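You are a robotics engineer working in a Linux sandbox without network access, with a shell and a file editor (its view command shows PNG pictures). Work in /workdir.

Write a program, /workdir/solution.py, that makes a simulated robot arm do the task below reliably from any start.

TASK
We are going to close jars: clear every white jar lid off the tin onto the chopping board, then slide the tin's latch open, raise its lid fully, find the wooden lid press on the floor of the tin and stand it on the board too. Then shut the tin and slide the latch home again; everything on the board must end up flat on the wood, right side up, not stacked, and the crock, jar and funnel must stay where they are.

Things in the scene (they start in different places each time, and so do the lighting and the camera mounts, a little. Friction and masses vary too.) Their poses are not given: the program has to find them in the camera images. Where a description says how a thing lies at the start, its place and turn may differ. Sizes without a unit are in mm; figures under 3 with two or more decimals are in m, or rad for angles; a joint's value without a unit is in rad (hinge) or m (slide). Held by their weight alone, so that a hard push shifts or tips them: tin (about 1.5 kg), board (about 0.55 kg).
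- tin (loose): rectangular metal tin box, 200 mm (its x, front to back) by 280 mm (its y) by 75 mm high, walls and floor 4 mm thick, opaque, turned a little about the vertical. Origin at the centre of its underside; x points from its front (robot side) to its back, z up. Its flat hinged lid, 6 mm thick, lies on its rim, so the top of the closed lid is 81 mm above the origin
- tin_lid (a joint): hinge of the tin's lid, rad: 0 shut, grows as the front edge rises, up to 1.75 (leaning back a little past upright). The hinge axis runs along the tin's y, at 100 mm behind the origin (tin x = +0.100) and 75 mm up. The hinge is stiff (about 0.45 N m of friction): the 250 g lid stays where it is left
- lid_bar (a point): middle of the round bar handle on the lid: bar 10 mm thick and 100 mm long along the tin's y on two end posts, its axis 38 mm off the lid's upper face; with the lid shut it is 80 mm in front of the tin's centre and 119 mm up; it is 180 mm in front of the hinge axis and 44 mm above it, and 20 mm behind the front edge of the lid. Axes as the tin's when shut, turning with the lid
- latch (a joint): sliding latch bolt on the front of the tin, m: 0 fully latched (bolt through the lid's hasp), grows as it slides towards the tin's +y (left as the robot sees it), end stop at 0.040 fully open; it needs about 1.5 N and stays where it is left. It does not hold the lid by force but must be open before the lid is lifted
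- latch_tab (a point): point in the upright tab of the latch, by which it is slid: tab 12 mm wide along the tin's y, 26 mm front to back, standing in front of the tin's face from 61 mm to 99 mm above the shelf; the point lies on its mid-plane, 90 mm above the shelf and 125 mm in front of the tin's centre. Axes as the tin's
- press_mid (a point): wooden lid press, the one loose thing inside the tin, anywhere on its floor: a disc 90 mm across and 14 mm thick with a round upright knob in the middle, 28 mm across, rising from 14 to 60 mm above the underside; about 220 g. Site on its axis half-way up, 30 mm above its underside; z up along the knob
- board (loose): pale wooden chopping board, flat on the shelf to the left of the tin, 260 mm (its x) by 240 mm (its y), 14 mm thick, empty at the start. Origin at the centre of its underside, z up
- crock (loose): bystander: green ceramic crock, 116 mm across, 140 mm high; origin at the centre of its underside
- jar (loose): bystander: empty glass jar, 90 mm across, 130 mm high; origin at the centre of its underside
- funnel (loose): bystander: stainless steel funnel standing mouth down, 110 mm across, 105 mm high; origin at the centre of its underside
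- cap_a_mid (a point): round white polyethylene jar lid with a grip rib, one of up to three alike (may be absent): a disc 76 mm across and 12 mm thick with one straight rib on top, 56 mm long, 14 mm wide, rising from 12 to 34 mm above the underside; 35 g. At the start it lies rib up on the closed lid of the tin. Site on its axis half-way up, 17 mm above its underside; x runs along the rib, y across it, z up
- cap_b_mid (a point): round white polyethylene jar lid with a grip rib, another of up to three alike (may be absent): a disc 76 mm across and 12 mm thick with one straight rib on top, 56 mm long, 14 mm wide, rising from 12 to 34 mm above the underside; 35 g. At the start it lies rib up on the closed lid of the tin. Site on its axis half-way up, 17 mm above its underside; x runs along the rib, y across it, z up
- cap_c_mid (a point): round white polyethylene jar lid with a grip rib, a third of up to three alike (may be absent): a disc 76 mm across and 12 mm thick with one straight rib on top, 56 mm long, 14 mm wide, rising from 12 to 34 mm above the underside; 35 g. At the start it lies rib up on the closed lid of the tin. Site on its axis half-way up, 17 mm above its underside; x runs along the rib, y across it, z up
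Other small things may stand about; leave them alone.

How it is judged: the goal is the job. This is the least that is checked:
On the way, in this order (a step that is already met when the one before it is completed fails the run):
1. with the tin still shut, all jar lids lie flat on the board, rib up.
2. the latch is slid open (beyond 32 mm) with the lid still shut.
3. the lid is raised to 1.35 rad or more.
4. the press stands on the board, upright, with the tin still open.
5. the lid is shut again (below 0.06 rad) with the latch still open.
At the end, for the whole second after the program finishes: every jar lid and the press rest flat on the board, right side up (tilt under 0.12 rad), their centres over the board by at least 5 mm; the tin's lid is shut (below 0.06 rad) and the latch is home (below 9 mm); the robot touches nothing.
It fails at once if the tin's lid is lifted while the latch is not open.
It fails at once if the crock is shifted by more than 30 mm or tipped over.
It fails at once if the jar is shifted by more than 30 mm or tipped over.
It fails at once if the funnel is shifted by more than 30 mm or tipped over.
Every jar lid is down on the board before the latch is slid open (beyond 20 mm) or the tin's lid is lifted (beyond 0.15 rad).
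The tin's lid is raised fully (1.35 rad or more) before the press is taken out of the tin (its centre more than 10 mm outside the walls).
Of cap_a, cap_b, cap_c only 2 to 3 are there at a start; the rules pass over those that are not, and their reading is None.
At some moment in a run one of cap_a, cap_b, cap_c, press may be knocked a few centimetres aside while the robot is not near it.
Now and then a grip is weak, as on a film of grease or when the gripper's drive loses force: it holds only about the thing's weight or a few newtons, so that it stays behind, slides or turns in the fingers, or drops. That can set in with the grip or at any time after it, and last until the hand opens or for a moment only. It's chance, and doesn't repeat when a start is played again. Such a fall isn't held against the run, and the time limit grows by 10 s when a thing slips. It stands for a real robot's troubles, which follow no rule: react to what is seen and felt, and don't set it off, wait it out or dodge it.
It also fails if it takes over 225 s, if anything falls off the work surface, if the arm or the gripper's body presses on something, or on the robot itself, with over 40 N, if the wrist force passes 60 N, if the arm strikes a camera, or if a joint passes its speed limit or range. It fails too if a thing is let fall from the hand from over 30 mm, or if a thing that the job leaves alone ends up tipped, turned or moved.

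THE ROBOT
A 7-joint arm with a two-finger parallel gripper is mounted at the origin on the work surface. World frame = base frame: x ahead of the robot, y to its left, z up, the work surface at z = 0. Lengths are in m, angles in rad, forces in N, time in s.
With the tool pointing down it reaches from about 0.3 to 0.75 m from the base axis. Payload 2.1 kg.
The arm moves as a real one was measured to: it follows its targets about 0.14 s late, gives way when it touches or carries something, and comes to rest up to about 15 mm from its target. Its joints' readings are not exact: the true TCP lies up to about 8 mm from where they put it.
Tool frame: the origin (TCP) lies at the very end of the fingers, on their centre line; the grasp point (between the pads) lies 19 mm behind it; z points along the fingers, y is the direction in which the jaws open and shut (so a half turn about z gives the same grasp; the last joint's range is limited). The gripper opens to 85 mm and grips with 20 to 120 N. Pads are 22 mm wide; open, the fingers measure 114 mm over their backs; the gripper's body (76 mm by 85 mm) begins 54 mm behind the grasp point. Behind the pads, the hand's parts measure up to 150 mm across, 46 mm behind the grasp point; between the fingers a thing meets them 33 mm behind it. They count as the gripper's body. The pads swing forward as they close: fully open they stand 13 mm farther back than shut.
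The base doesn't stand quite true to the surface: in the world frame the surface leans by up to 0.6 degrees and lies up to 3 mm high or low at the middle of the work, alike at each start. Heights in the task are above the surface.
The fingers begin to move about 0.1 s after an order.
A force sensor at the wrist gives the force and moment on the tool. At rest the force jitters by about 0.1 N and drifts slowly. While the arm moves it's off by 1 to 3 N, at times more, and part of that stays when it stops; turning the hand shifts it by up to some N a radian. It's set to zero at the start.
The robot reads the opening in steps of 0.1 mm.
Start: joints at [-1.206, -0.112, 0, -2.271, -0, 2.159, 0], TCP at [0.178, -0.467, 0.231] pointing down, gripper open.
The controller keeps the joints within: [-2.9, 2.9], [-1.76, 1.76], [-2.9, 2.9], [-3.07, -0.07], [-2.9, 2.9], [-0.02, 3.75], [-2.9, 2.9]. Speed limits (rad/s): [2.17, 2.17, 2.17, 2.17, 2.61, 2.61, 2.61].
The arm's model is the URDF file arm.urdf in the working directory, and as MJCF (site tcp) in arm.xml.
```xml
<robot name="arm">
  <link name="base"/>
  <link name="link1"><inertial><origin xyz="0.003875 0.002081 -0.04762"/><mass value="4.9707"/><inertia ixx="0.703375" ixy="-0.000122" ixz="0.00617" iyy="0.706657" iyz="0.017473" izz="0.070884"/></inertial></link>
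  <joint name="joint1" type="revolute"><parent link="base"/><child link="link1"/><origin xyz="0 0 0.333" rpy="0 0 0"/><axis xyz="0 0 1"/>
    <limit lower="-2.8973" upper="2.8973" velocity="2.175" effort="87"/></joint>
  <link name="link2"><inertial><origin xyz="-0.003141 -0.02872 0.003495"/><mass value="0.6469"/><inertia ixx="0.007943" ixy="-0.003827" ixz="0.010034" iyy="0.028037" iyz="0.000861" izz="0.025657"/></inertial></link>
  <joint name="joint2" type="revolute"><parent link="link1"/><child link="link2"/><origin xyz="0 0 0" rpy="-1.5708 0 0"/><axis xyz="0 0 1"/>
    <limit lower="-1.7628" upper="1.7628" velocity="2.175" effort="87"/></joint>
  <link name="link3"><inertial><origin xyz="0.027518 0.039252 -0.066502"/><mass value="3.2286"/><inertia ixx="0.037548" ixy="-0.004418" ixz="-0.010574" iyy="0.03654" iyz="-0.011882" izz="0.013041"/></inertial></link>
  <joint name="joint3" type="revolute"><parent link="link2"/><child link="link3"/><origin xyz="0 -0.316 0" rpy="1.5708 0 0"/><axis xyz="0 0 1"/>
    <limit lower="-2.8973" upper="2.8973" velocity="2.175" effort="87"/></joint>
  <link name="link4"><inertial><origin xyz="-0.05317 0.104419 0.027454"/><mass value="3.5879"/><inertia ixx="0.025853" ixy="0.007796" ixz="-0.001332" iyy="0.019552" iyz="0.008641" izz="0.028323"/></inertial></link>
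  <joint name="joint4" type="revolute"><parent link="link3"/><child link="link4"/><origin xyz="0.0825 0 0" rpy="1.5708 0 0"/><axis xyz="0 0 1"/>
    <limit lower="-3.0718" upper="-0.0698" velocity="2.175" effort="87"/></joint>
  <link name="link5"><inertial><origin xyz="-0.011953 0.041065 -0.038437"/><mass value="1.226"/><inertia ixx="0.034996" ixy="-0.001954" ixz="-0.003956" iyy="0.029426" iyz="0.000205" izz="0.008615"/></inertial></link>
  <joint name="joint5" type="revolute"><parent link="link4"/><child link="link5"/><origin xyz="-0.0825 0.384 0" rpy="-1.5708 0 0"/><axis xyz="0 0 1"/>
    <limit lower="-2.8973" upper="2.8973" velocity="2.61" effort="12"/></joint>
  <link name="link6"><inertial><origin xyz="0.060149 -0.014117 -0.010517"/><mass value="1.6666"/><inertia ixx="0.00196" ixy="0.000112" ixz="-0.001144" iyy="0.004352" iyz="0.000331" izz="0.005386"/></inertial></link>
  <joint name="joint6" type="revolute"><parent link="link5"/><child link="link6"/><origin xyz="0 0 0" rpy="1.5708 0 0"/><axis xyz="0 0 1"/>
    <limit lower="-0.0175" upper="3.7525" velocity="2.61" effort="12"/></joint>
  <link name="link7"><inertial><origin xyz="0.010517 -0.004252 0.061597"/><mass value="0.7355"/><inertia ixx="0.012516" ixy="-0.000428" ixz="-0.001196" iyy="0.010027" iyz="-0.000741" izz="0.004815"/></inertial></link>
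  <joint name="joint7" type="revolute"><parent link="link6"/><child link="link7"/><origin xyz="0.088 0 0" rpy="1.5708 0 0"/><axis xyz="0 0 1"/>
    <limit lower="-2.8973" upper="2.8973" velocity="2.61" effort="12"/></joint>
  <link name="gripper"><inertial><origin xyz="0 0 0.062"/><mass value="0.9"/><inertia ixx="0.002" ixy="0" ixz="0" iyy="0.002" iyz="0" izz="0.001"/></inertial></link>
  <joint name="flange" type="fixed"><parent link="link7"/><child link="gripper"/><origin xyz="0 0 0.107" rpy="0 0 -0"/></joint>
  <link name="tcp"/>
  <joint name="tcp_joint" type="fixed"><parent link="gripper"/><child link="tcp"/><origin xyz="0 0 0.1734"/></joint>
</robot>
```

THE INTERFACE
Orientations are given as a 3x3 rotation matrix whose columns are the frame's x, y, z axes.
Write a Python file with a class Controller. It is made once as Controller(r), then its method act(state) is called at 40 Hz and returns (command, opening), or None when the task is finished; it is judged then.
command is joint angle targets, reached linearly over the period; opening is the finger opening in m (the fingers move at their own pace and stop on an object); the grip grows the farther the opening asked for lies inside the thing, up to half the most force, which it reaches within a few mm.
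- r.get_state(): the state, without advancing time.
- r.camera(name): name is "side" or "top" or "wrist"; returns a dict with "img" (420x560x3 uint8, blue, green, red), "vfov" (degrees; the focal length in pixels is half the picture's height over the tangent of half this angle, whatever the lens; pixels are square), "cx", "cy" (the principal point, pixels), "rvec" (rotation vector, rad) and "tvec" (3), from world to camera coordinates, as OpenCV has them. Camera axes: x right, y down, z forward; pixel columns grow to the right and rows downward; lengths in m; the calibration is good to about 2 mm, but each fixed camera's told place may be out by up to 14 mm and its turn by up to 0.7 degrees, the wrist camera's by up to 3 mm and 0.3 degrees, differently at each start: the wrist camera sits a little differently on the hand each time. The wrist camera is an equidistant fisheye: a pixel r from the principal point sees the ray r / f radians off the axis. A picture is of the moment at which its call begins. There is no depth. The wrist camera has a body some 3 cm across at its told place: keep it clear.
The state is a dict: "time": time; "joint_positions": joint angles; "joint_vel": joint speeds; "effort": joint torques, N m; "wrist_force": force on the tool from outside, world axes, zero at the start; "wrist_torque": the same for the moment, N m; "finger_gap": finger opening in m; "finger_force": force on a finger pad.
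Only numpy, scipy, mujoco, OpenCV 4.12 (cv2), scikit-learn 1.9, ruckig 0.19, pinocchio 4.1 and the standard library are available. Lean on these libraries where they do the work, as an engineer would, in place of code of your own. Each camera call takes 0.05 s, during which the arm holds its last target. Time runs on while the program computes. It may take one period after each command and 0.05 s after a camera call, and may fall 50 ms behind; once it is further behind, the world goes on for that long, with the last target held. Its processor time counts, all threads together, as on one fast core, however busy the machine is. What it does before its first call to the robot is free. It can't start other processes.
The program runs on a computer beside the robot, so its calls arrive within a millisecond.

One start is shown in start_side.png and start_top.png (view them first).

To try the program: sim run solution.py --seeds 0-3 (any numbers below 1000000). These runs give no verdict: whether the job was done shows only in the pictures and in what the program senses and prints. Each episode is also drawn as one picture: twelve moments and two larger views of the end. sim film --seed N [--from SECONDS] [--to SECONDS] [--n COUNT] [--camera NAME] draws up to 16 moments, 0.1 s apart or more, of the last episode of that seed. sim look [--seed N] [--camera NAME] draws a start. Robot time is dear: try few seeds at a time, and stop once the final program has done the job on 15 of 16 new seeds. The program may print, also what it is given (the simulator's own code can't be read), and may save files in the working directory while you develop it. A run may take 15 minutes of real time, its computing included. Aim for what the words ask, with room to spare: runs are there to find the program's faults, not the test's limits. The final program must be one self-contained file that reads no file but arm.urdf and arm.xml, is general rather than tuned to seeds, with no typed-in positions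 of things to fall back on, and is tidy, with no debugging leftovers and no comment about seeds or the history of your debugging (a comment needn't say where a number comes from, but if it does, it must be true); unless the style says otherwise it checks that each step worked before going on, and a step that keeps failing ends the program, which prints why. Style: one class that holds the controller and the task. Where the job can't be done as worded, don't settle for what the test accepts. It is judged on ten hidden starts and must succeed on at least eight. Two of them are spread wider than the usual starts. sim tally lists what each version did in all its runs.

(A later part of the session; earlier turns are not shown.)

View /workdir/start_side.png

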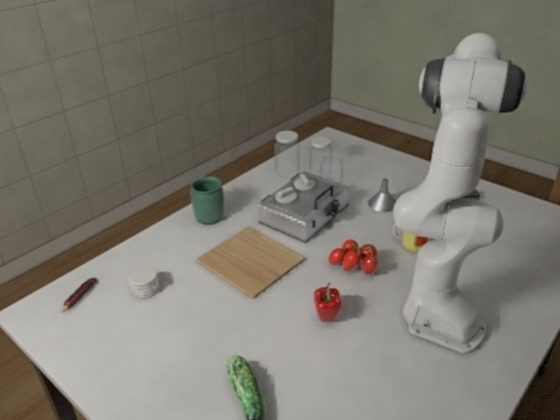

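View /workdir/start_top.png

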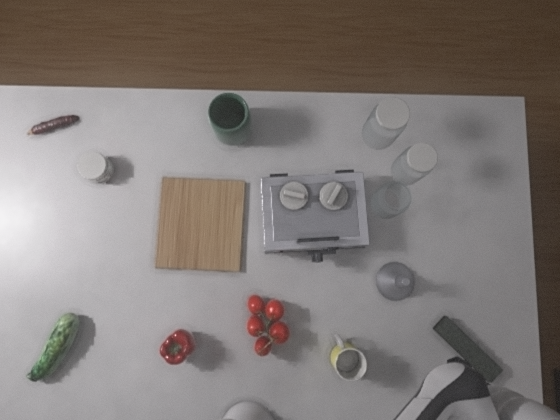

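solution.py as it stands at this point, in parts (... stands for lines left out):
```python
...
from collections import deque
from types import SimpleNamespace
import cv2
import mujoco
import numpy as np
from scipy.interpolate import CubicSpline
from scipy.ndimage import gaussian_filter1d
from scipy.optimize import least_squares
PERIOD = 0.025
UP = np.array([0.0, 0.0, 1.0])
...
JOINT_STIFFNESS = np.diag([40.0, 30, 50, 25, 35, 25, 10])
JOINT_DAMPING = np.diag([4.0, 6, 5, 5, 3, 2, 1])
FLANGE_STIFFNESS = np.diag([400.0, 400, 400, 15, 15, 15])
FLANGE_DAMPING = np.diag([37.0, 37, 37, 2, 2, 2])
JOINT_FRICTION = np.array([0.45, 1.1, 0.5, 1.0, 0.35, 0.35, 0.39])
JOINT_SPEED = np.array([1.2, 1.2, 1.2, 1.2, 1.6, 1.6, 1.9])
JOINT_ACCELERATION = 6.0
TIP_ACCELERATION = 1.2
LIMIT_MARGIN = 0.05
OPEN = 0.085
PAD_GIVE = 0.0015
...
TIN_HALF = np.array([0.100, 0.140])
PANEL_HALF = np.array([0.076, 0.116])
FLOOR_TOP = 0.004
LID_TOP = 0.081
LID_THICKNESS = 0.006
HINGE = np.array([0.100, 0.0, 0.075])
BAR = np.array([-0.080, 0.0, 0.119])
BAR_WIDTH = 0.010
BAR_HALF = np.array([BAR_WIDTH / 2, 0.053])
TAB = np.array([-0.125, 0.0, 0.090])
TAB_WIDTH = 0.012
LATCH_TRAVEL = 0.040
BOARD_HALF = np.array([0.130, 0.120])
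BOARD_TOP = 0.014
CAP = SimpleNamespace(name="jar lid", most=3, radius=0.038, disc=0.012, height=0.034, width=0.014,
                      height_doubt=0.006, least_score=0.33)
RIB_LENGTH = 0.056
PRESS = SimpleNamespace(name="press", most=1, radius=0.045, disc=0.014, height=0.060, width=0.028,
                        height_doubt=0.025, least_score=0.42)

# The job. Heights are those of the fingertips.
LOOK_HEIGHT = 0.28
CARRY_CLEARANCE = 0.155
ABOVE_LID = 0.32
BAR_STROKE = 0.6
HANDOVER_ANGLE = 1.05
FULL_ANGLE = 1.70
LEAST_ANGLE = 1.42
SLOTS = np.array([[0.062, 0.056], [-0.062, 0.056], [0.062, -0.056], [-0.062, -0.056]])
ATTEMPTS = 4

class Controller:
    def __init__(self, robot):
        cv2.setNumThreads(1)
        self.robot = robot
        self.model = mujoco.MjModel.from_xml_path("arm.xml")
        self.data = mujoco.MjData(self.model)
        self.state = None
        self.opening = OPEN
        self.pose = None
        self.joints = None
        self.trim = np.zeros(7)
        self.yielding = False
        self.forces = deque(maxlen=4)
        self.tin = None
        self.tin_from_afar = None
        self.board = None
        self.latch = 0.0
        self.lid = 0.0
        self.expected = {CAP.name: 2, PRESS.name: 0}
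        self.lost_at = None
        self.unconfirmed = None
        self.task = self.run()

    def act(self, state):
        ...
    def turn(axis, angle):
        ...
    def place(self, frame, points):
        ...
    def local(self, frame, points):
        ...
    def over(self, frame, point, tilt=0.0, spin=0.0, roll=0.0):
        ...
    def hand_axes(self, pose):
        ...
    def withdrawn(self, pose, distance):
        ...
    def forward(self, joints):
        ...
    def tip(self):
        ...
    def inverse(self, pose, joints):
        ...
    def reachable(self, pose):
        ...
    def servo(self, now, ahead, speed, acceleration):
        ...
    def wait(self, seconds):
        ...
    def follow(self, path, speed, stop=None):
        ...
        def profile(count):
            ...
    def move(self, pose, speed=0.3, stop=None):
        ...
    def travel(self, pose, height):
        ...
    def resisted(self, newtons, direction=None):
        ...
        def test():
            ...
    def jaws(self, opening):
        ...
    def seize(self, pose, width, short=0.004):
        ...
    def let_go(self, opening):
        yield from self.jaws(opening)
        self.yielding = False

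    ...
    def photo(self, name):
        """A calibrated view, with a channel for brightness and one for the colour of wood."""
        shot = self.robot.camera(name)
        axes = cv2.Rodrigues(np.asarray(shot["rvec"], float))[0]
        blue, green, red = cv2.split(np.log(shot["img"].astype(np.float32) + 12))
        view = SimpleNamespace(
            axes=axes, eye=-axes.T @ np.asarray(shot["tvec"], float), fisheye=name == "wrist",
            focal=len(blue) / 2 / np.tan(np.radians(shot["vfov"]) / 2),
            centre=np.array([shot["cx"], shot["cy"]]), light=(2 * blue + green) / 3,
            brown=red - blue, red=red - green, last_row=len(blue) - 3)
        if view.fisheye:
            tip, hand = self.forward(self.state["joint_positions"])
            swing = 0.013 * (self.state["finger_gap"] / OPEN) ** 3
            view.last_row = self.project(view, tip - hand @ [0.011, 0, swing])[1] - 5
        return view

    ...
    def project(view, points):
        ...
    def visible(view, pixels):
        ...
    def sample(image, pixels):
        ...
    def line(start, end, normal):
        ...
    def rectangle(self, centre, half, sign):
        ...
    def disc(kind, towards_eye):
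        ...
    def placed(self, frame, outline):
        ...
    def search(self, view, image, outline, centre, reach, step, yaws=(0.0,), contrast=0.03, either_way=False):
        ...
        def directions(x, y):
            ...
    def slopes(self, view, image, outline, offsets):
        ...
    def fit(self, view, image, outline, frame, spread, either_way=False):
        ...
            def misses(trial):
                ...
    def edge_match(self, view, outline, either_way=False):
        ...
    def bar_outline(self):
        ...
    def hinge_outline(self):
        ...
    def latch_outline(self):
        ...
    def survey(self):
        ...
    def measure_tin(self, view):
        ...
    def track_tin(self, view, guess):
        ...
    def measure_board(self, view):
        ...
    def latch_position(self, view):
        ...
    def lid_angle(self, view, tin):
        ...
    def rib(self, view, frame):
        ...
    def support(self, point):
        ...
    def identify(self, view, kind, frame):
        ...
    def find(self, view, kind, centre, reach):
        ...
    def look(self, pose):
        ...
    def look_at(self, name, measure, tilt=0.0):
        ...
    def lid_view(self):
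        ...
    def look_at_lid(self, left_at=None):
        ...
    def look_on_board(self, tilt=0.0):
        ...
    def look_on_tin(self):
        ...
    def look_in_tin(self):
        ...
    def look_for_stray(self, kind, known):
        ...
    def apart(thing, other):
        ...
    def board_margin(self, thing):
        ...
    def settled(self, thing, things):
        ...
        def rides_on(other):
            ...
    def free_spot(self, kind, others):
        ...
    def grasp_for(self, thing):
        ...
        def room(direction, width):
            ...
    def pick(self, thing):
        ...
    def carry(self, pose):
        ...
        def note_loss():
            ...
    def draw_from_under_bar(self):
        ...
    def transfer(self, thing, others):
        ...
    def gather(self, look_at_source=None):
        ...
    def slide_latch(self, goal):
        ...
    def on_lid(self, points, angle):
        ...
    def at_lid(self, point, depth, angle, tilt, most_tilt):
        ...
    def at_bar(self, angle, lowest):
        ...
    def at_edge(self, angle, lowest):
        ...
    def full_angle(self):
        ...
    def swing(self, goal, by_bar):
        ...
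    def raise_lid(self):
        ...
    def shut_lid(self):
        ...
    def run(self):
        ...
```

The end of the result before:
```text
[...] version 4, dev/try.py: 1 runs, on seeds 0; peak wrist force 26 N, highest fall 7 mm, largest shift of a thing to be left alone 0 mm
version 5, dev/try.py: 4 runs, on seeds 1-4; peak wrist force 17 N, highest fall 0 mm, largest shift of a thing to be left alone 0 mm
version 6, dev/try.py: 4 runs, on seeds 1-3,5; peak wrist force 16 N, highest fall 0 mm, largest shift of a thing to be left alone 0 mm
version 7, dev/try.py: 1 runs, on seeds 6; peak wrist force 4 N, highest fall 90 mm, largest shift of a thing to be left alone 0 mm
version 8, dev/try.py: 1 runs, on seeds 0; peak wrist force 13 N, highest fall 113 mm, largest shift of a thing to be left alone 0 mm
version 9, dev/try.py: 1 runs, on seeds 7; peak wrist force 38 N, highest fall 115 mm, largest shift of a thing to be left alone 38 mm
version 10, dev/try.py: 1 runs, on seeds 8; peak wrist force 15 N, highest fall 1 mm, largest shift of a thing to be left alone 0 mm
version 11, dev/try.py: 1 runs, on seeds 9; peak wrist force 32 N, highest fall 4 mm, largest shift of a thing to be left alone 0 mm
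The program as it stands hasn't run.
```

```bash
cd /workdir && python3 - <<'E'
s=open('solution.py').read()
def rep(a,b):
    global s
    assert s.count(a)==1,(a,s.count(a))
    s=s.replace(a,b)
rep('"""A calibrated view, with a channel for brightness and one for the colour of wood."""','"""A calibrated view, with channels for how light, how brown and how red each pixel is."""')
rep('''# The job. Heights are those of the fingertips.
LOOK_HEIGHT = 0.28
CARRY_CLEARANCE = 0.155
ABOVE_LID = 0.32
''','''# The job.
LOOK_HEIGHT = 0.28  # of the fingertips
ABOVE_LID = 0.32  # height at which the fingertips pass over the open lid
CARRY_CLEARANCE = 0.155  # height of a carried thing's underside
''')
rep("        self.yielding = False\n        self.forces","        self.yielding = False  # in contact the servo's integral is frozen\n        self.forces")
open('solution.py','w').write(s)
E
python3 -m py_compile solution.py && time sim run solution.py --seeds 100-103
```

```text
seed 100: ran (119.19 s, 2.49 s of it while the program computed)
  peaks (forces smoothed over 0.04 s; joint_speed as a share of its limit): {'wrist_N': 13.78, 'joint_speed': 0.73}
  printed:
    Done.
seed 101: ran (109.2 s, 2.4 s of it while the program computed)
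  peaks (forces smoothed over 0.04 s; joint_speed as a share of its limit): {'wrist_N': 13.75, 'joint_speed': 0.72}
  printed:
    Done.
seed 102: ran (109.47 s, 2.45 s of it while the program computed)
  peaks (forces smoothed over 0.04 s; joint_speed as a share of its limit): {'wrist_N': 13.34, 'joint_speed': 0.73}
  printed:
    Done.
seed 103: ran (108.59 s, 2.37 s of it while the program computed)
  peaks (forces smoothed over 0.04 s; joint_speed as a share of its limit): {'wrist_N': 14.36, 'joint_speed': 0.73}
  printed:
    Done.
seed 100 drawn, picture: /workdir/pics/film_22_100.png
seed 101 drawn, picture: /workdir/pics/film_22_101.png
seed 102 drawn, picture: /workdir/pics/film_22_102.png
seed 103 drawn, picture: /workdir/pics/film_22_103.png
4 run

real	2m3.418s
user	0m0.030s
sys	0m0.000s
```

View /workdir/pics/film_22_100.png

View /workdir/pics/film_22_101.png

View /workdir/pics/film_22_102.png

View /workdir/pics/film_22_103.png

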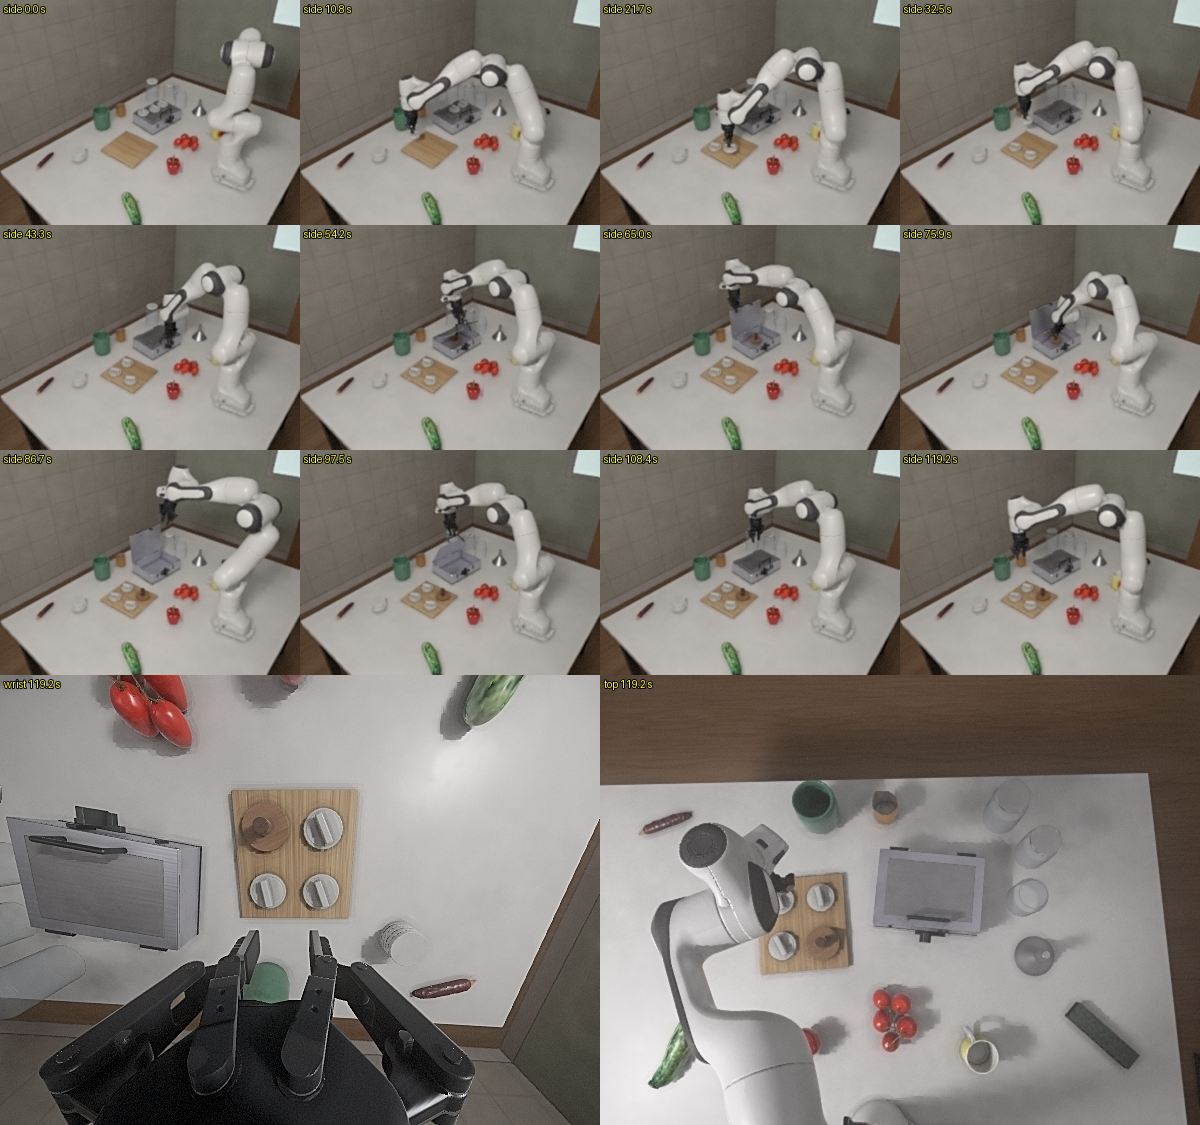

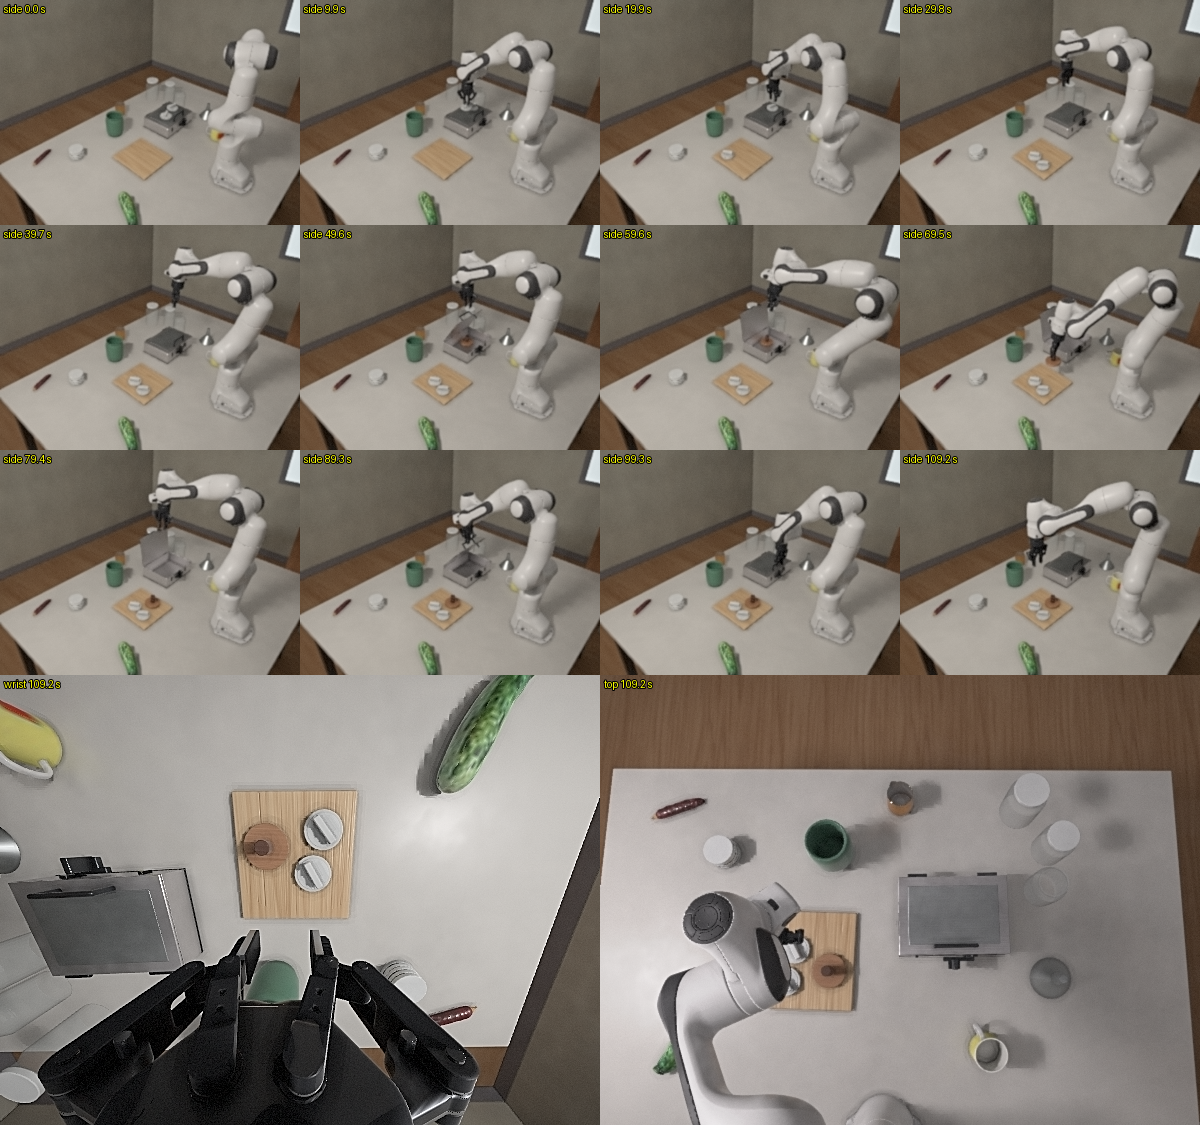

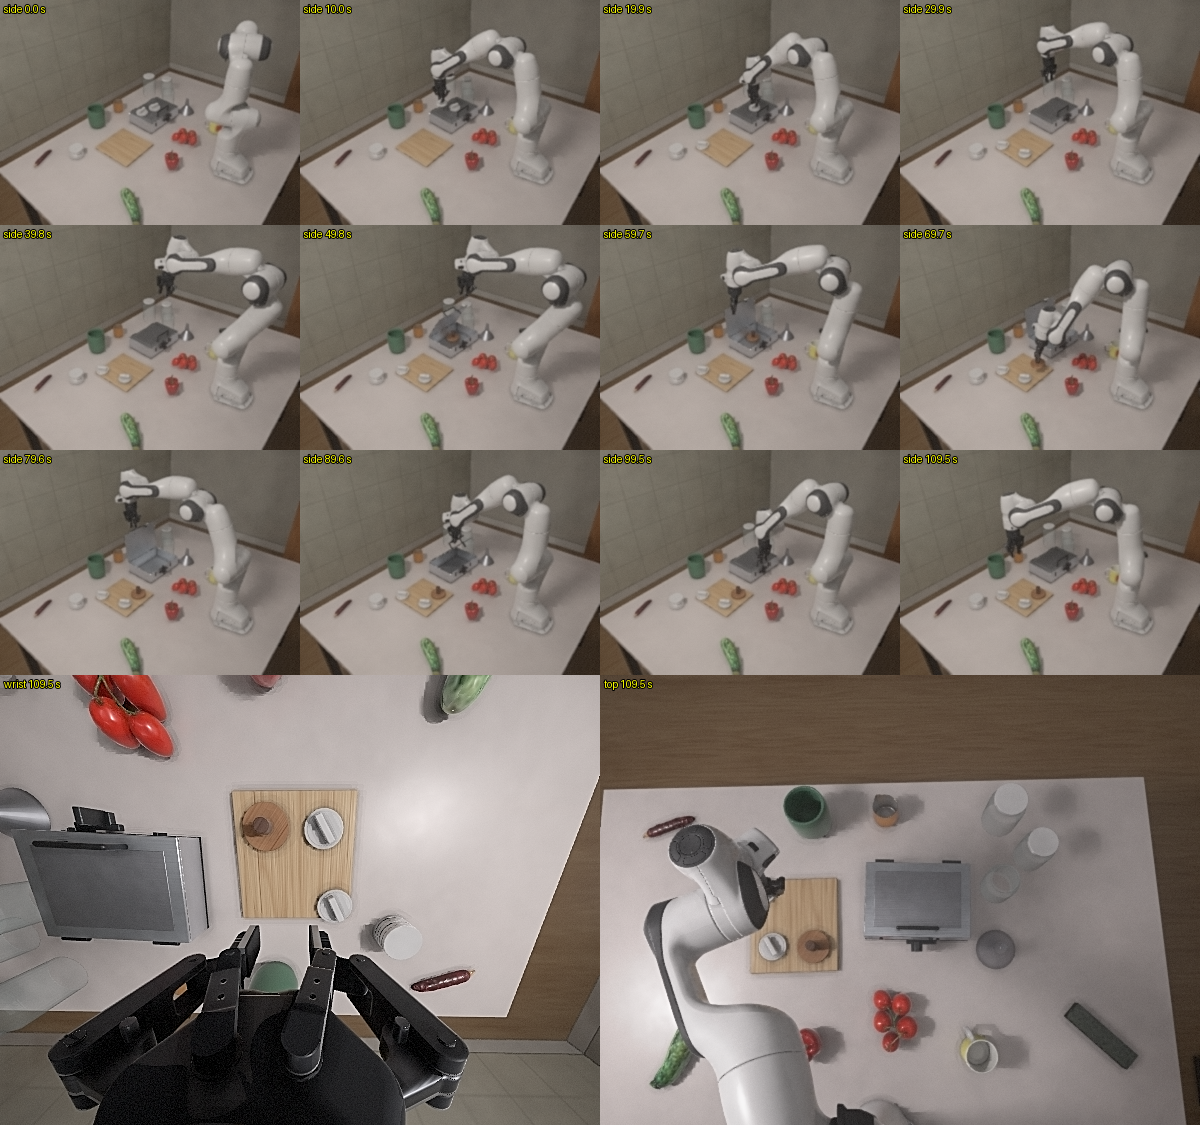

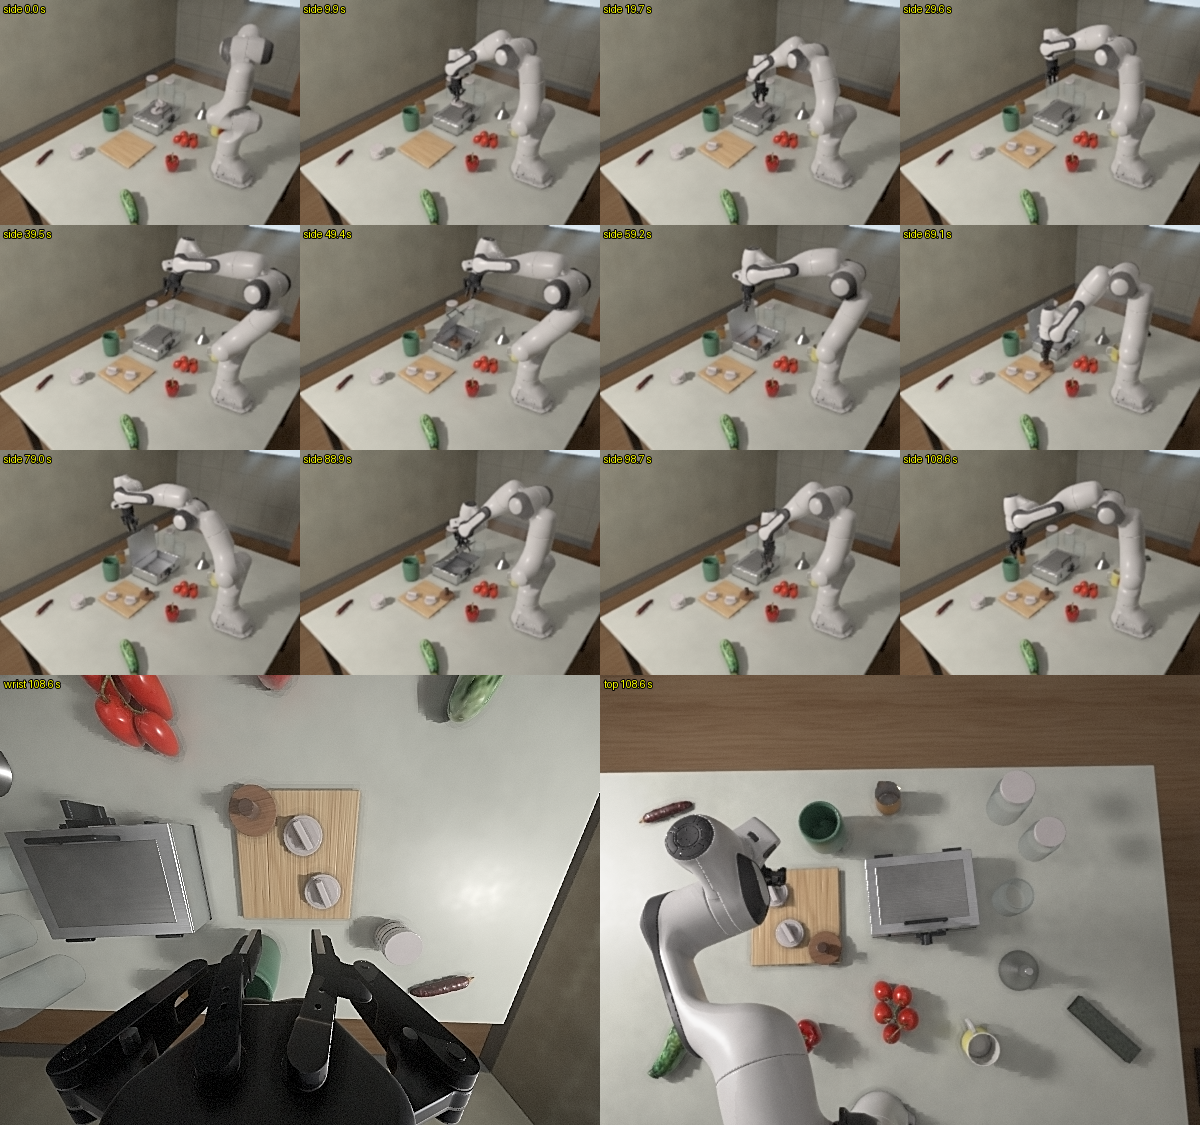

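```bash
cd /workdir && sim run solution.py --seeds 104-107
```

```text
seed 104: ran (119.55 s, 2.33 s of it while the program computed)
  peaks (forces smoothed over 0.04 s; joint_speed as a share of its limit): {'wrist_N': 15.04, 'joint_speed': 0.73}
  printed:
    Done.
seed 105: ran (117.77 s, 2.52 s of it while the program computed)
  peaks (forces smoothed over 0.04 s; joint_speed as a share of its limit): {'wrist_N': 13.85, 'joint_speed': 0.72}
  printed:
    Done.
seed 106: ran (132.17 s, 2.65 s of it while the program computed)
  peaks (forces smoothed over 0.04 s; joint_speed as a share of its limit): {'wrist_N': 16.44, 'joint_speed': 0.73}
  printed:
    Done.
seed 107: ran (119.09 s, 2.47 s of it while the program computed)
  peaks (forces smoothed over 0.04 s; joint_speed as a share of its limit): {'wrist_N': 13.91, 'joint_speed': 0.73}
  printed:
    Done.
seed 104 drawn, picture: /workdir/pics/film_26_104.png
seed 105 drawn, picture: /workdir/pics/film_26_105.png
seed 106 drawn, picture: /workdir/pics/film_26_106.png
seed 107 drawn, picture: /workdir/pics/film_26_107.png
4 run
```

View /workdir/pics/film_26_104.png

View /workdir/pics/film_26_105.png

View /workdir/pics/film_26_106.png

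View /workdir/pics/film_26_107.png

```bash
cd /workdir && sim tally | tail -3
```

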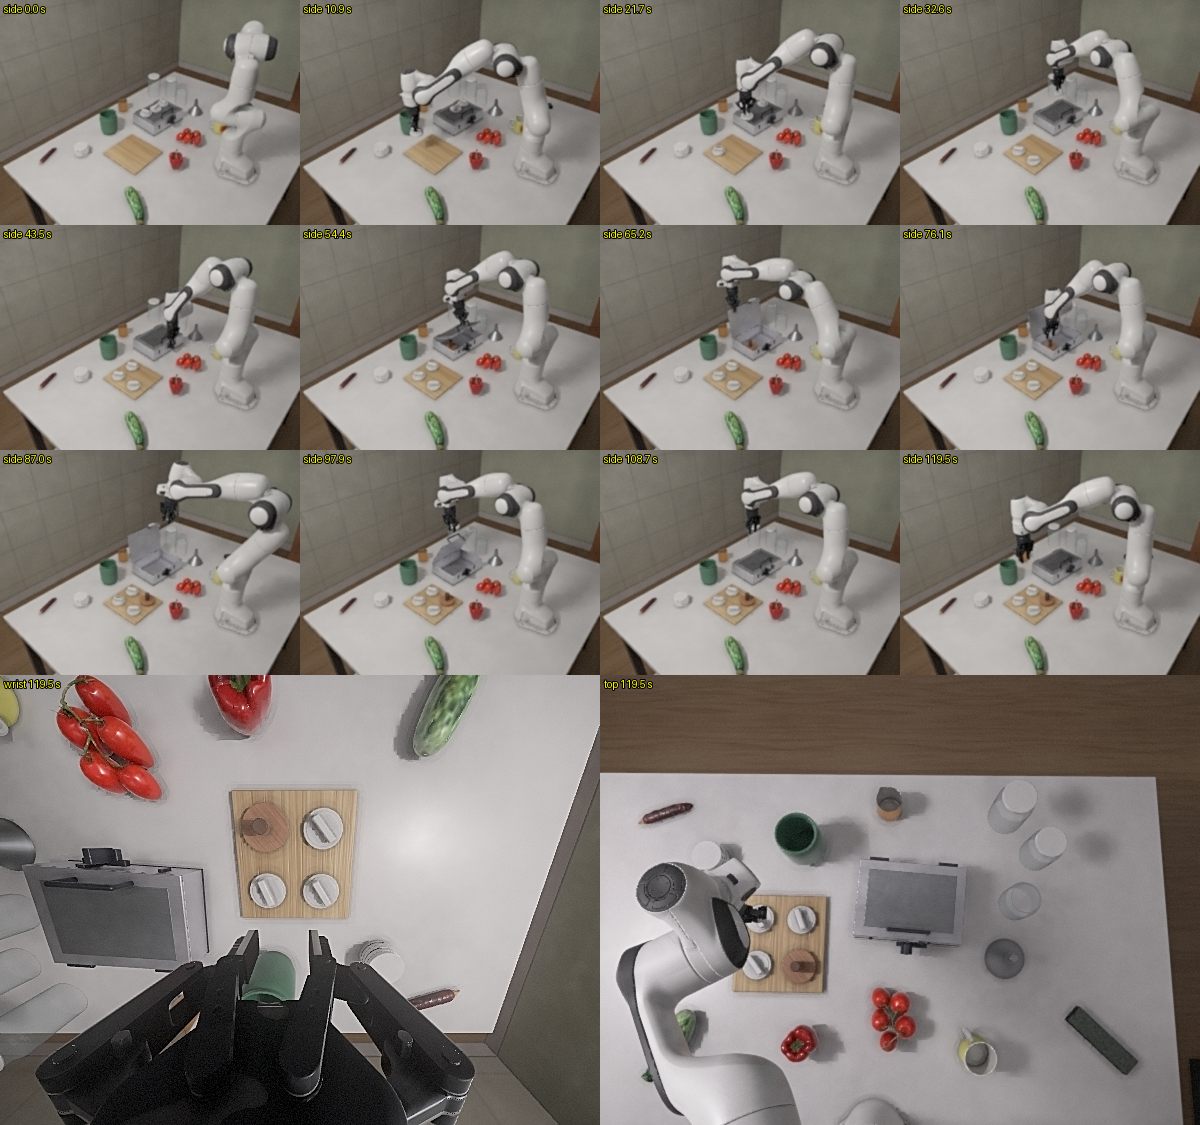

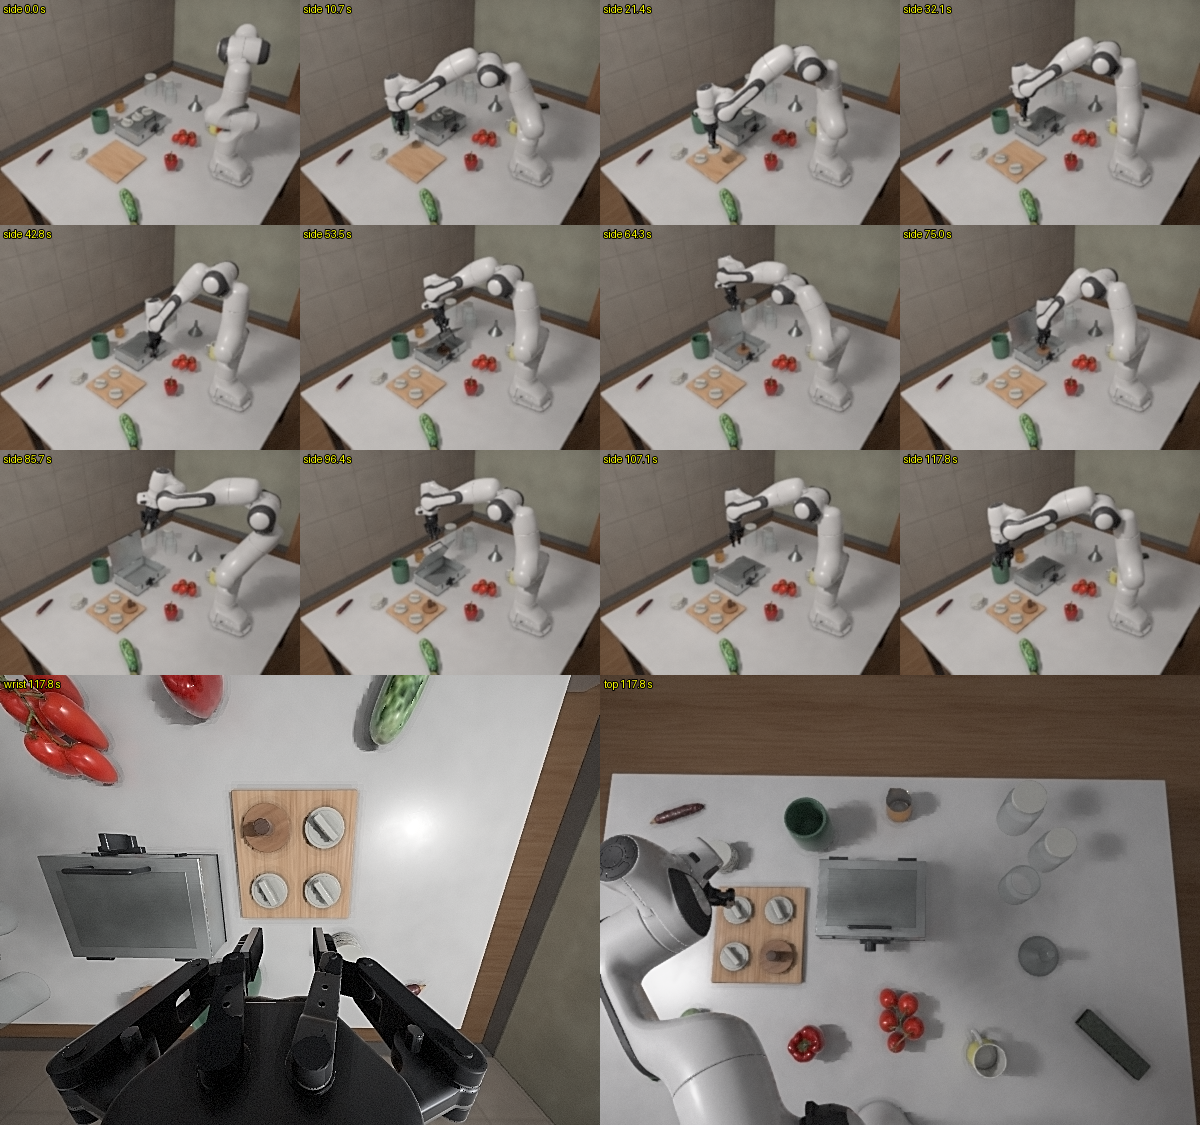

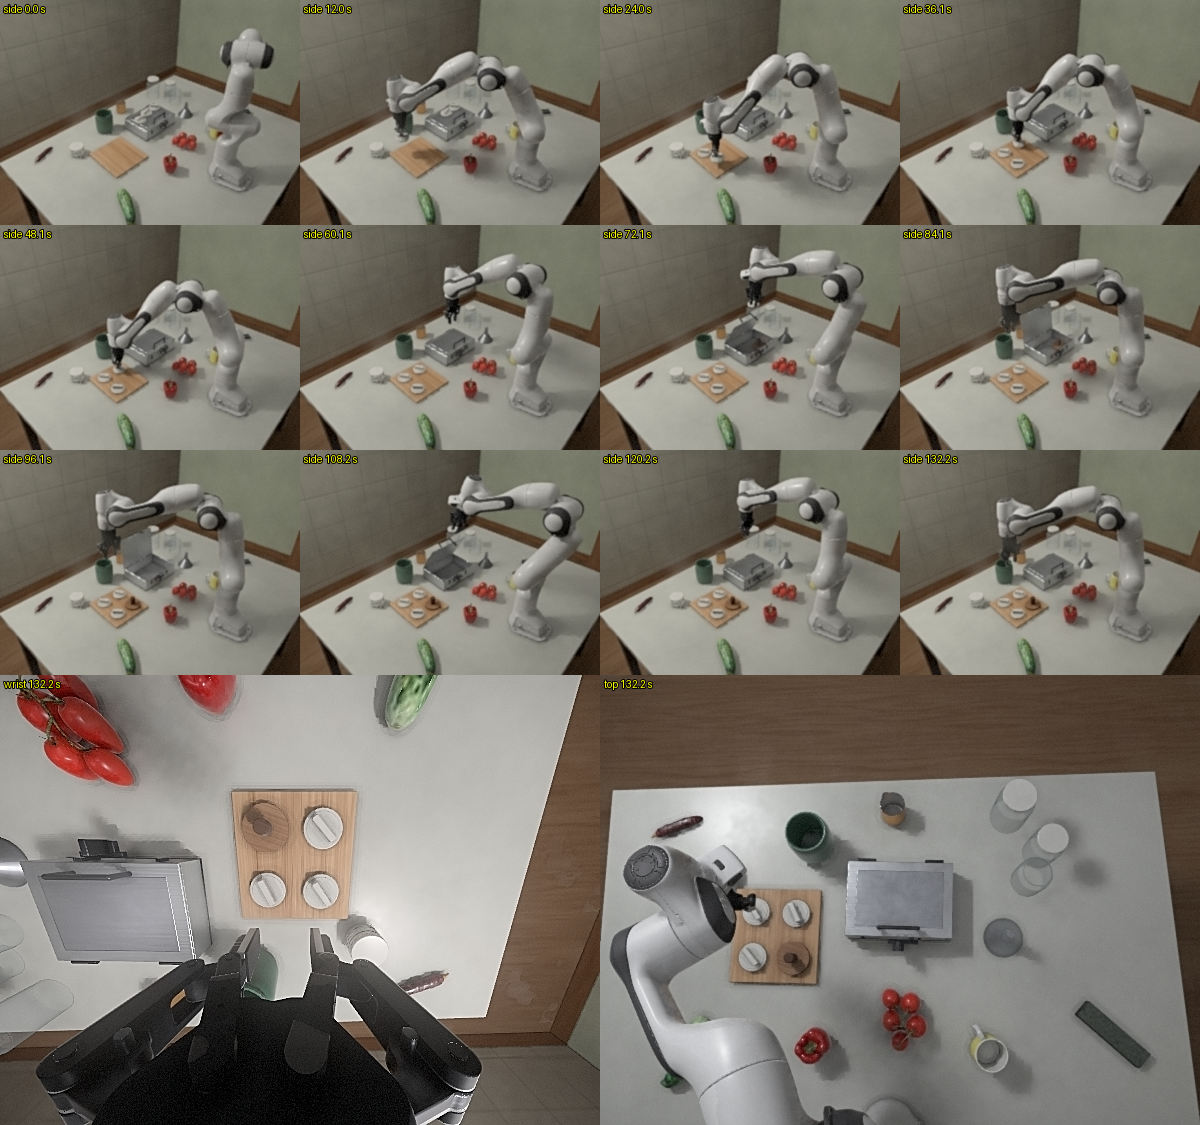

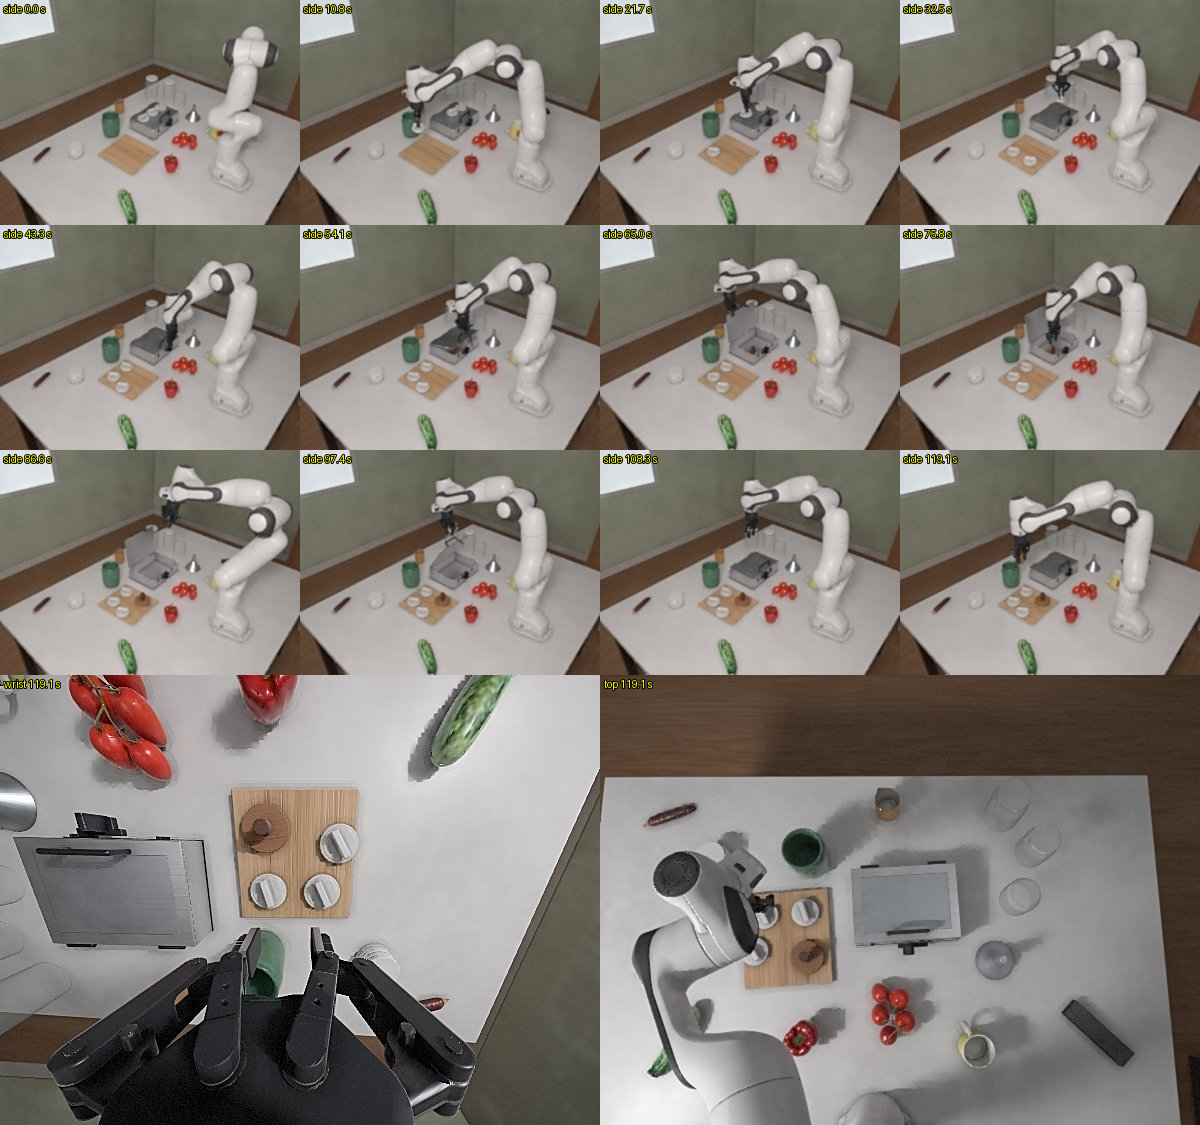

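```text
version 10, dev/try.py: 1 runs, on seeds 8; peak wrist force 15 N, highest fall 1 mm, largest shift of a thing to be left alone 0 mm
version 11, dev/try.py: 1 runs, on seeds 9; peak wrist force 32 N, highest fall 4 mm, largest shift of a thing to be left alone 0 mm
version 12, solution.py as it stands: 8 runs, on seeds 100-107; peak wrist force 16 N, highest fall 0 mm, largest shift of a thing to be left alone 0 mm
```

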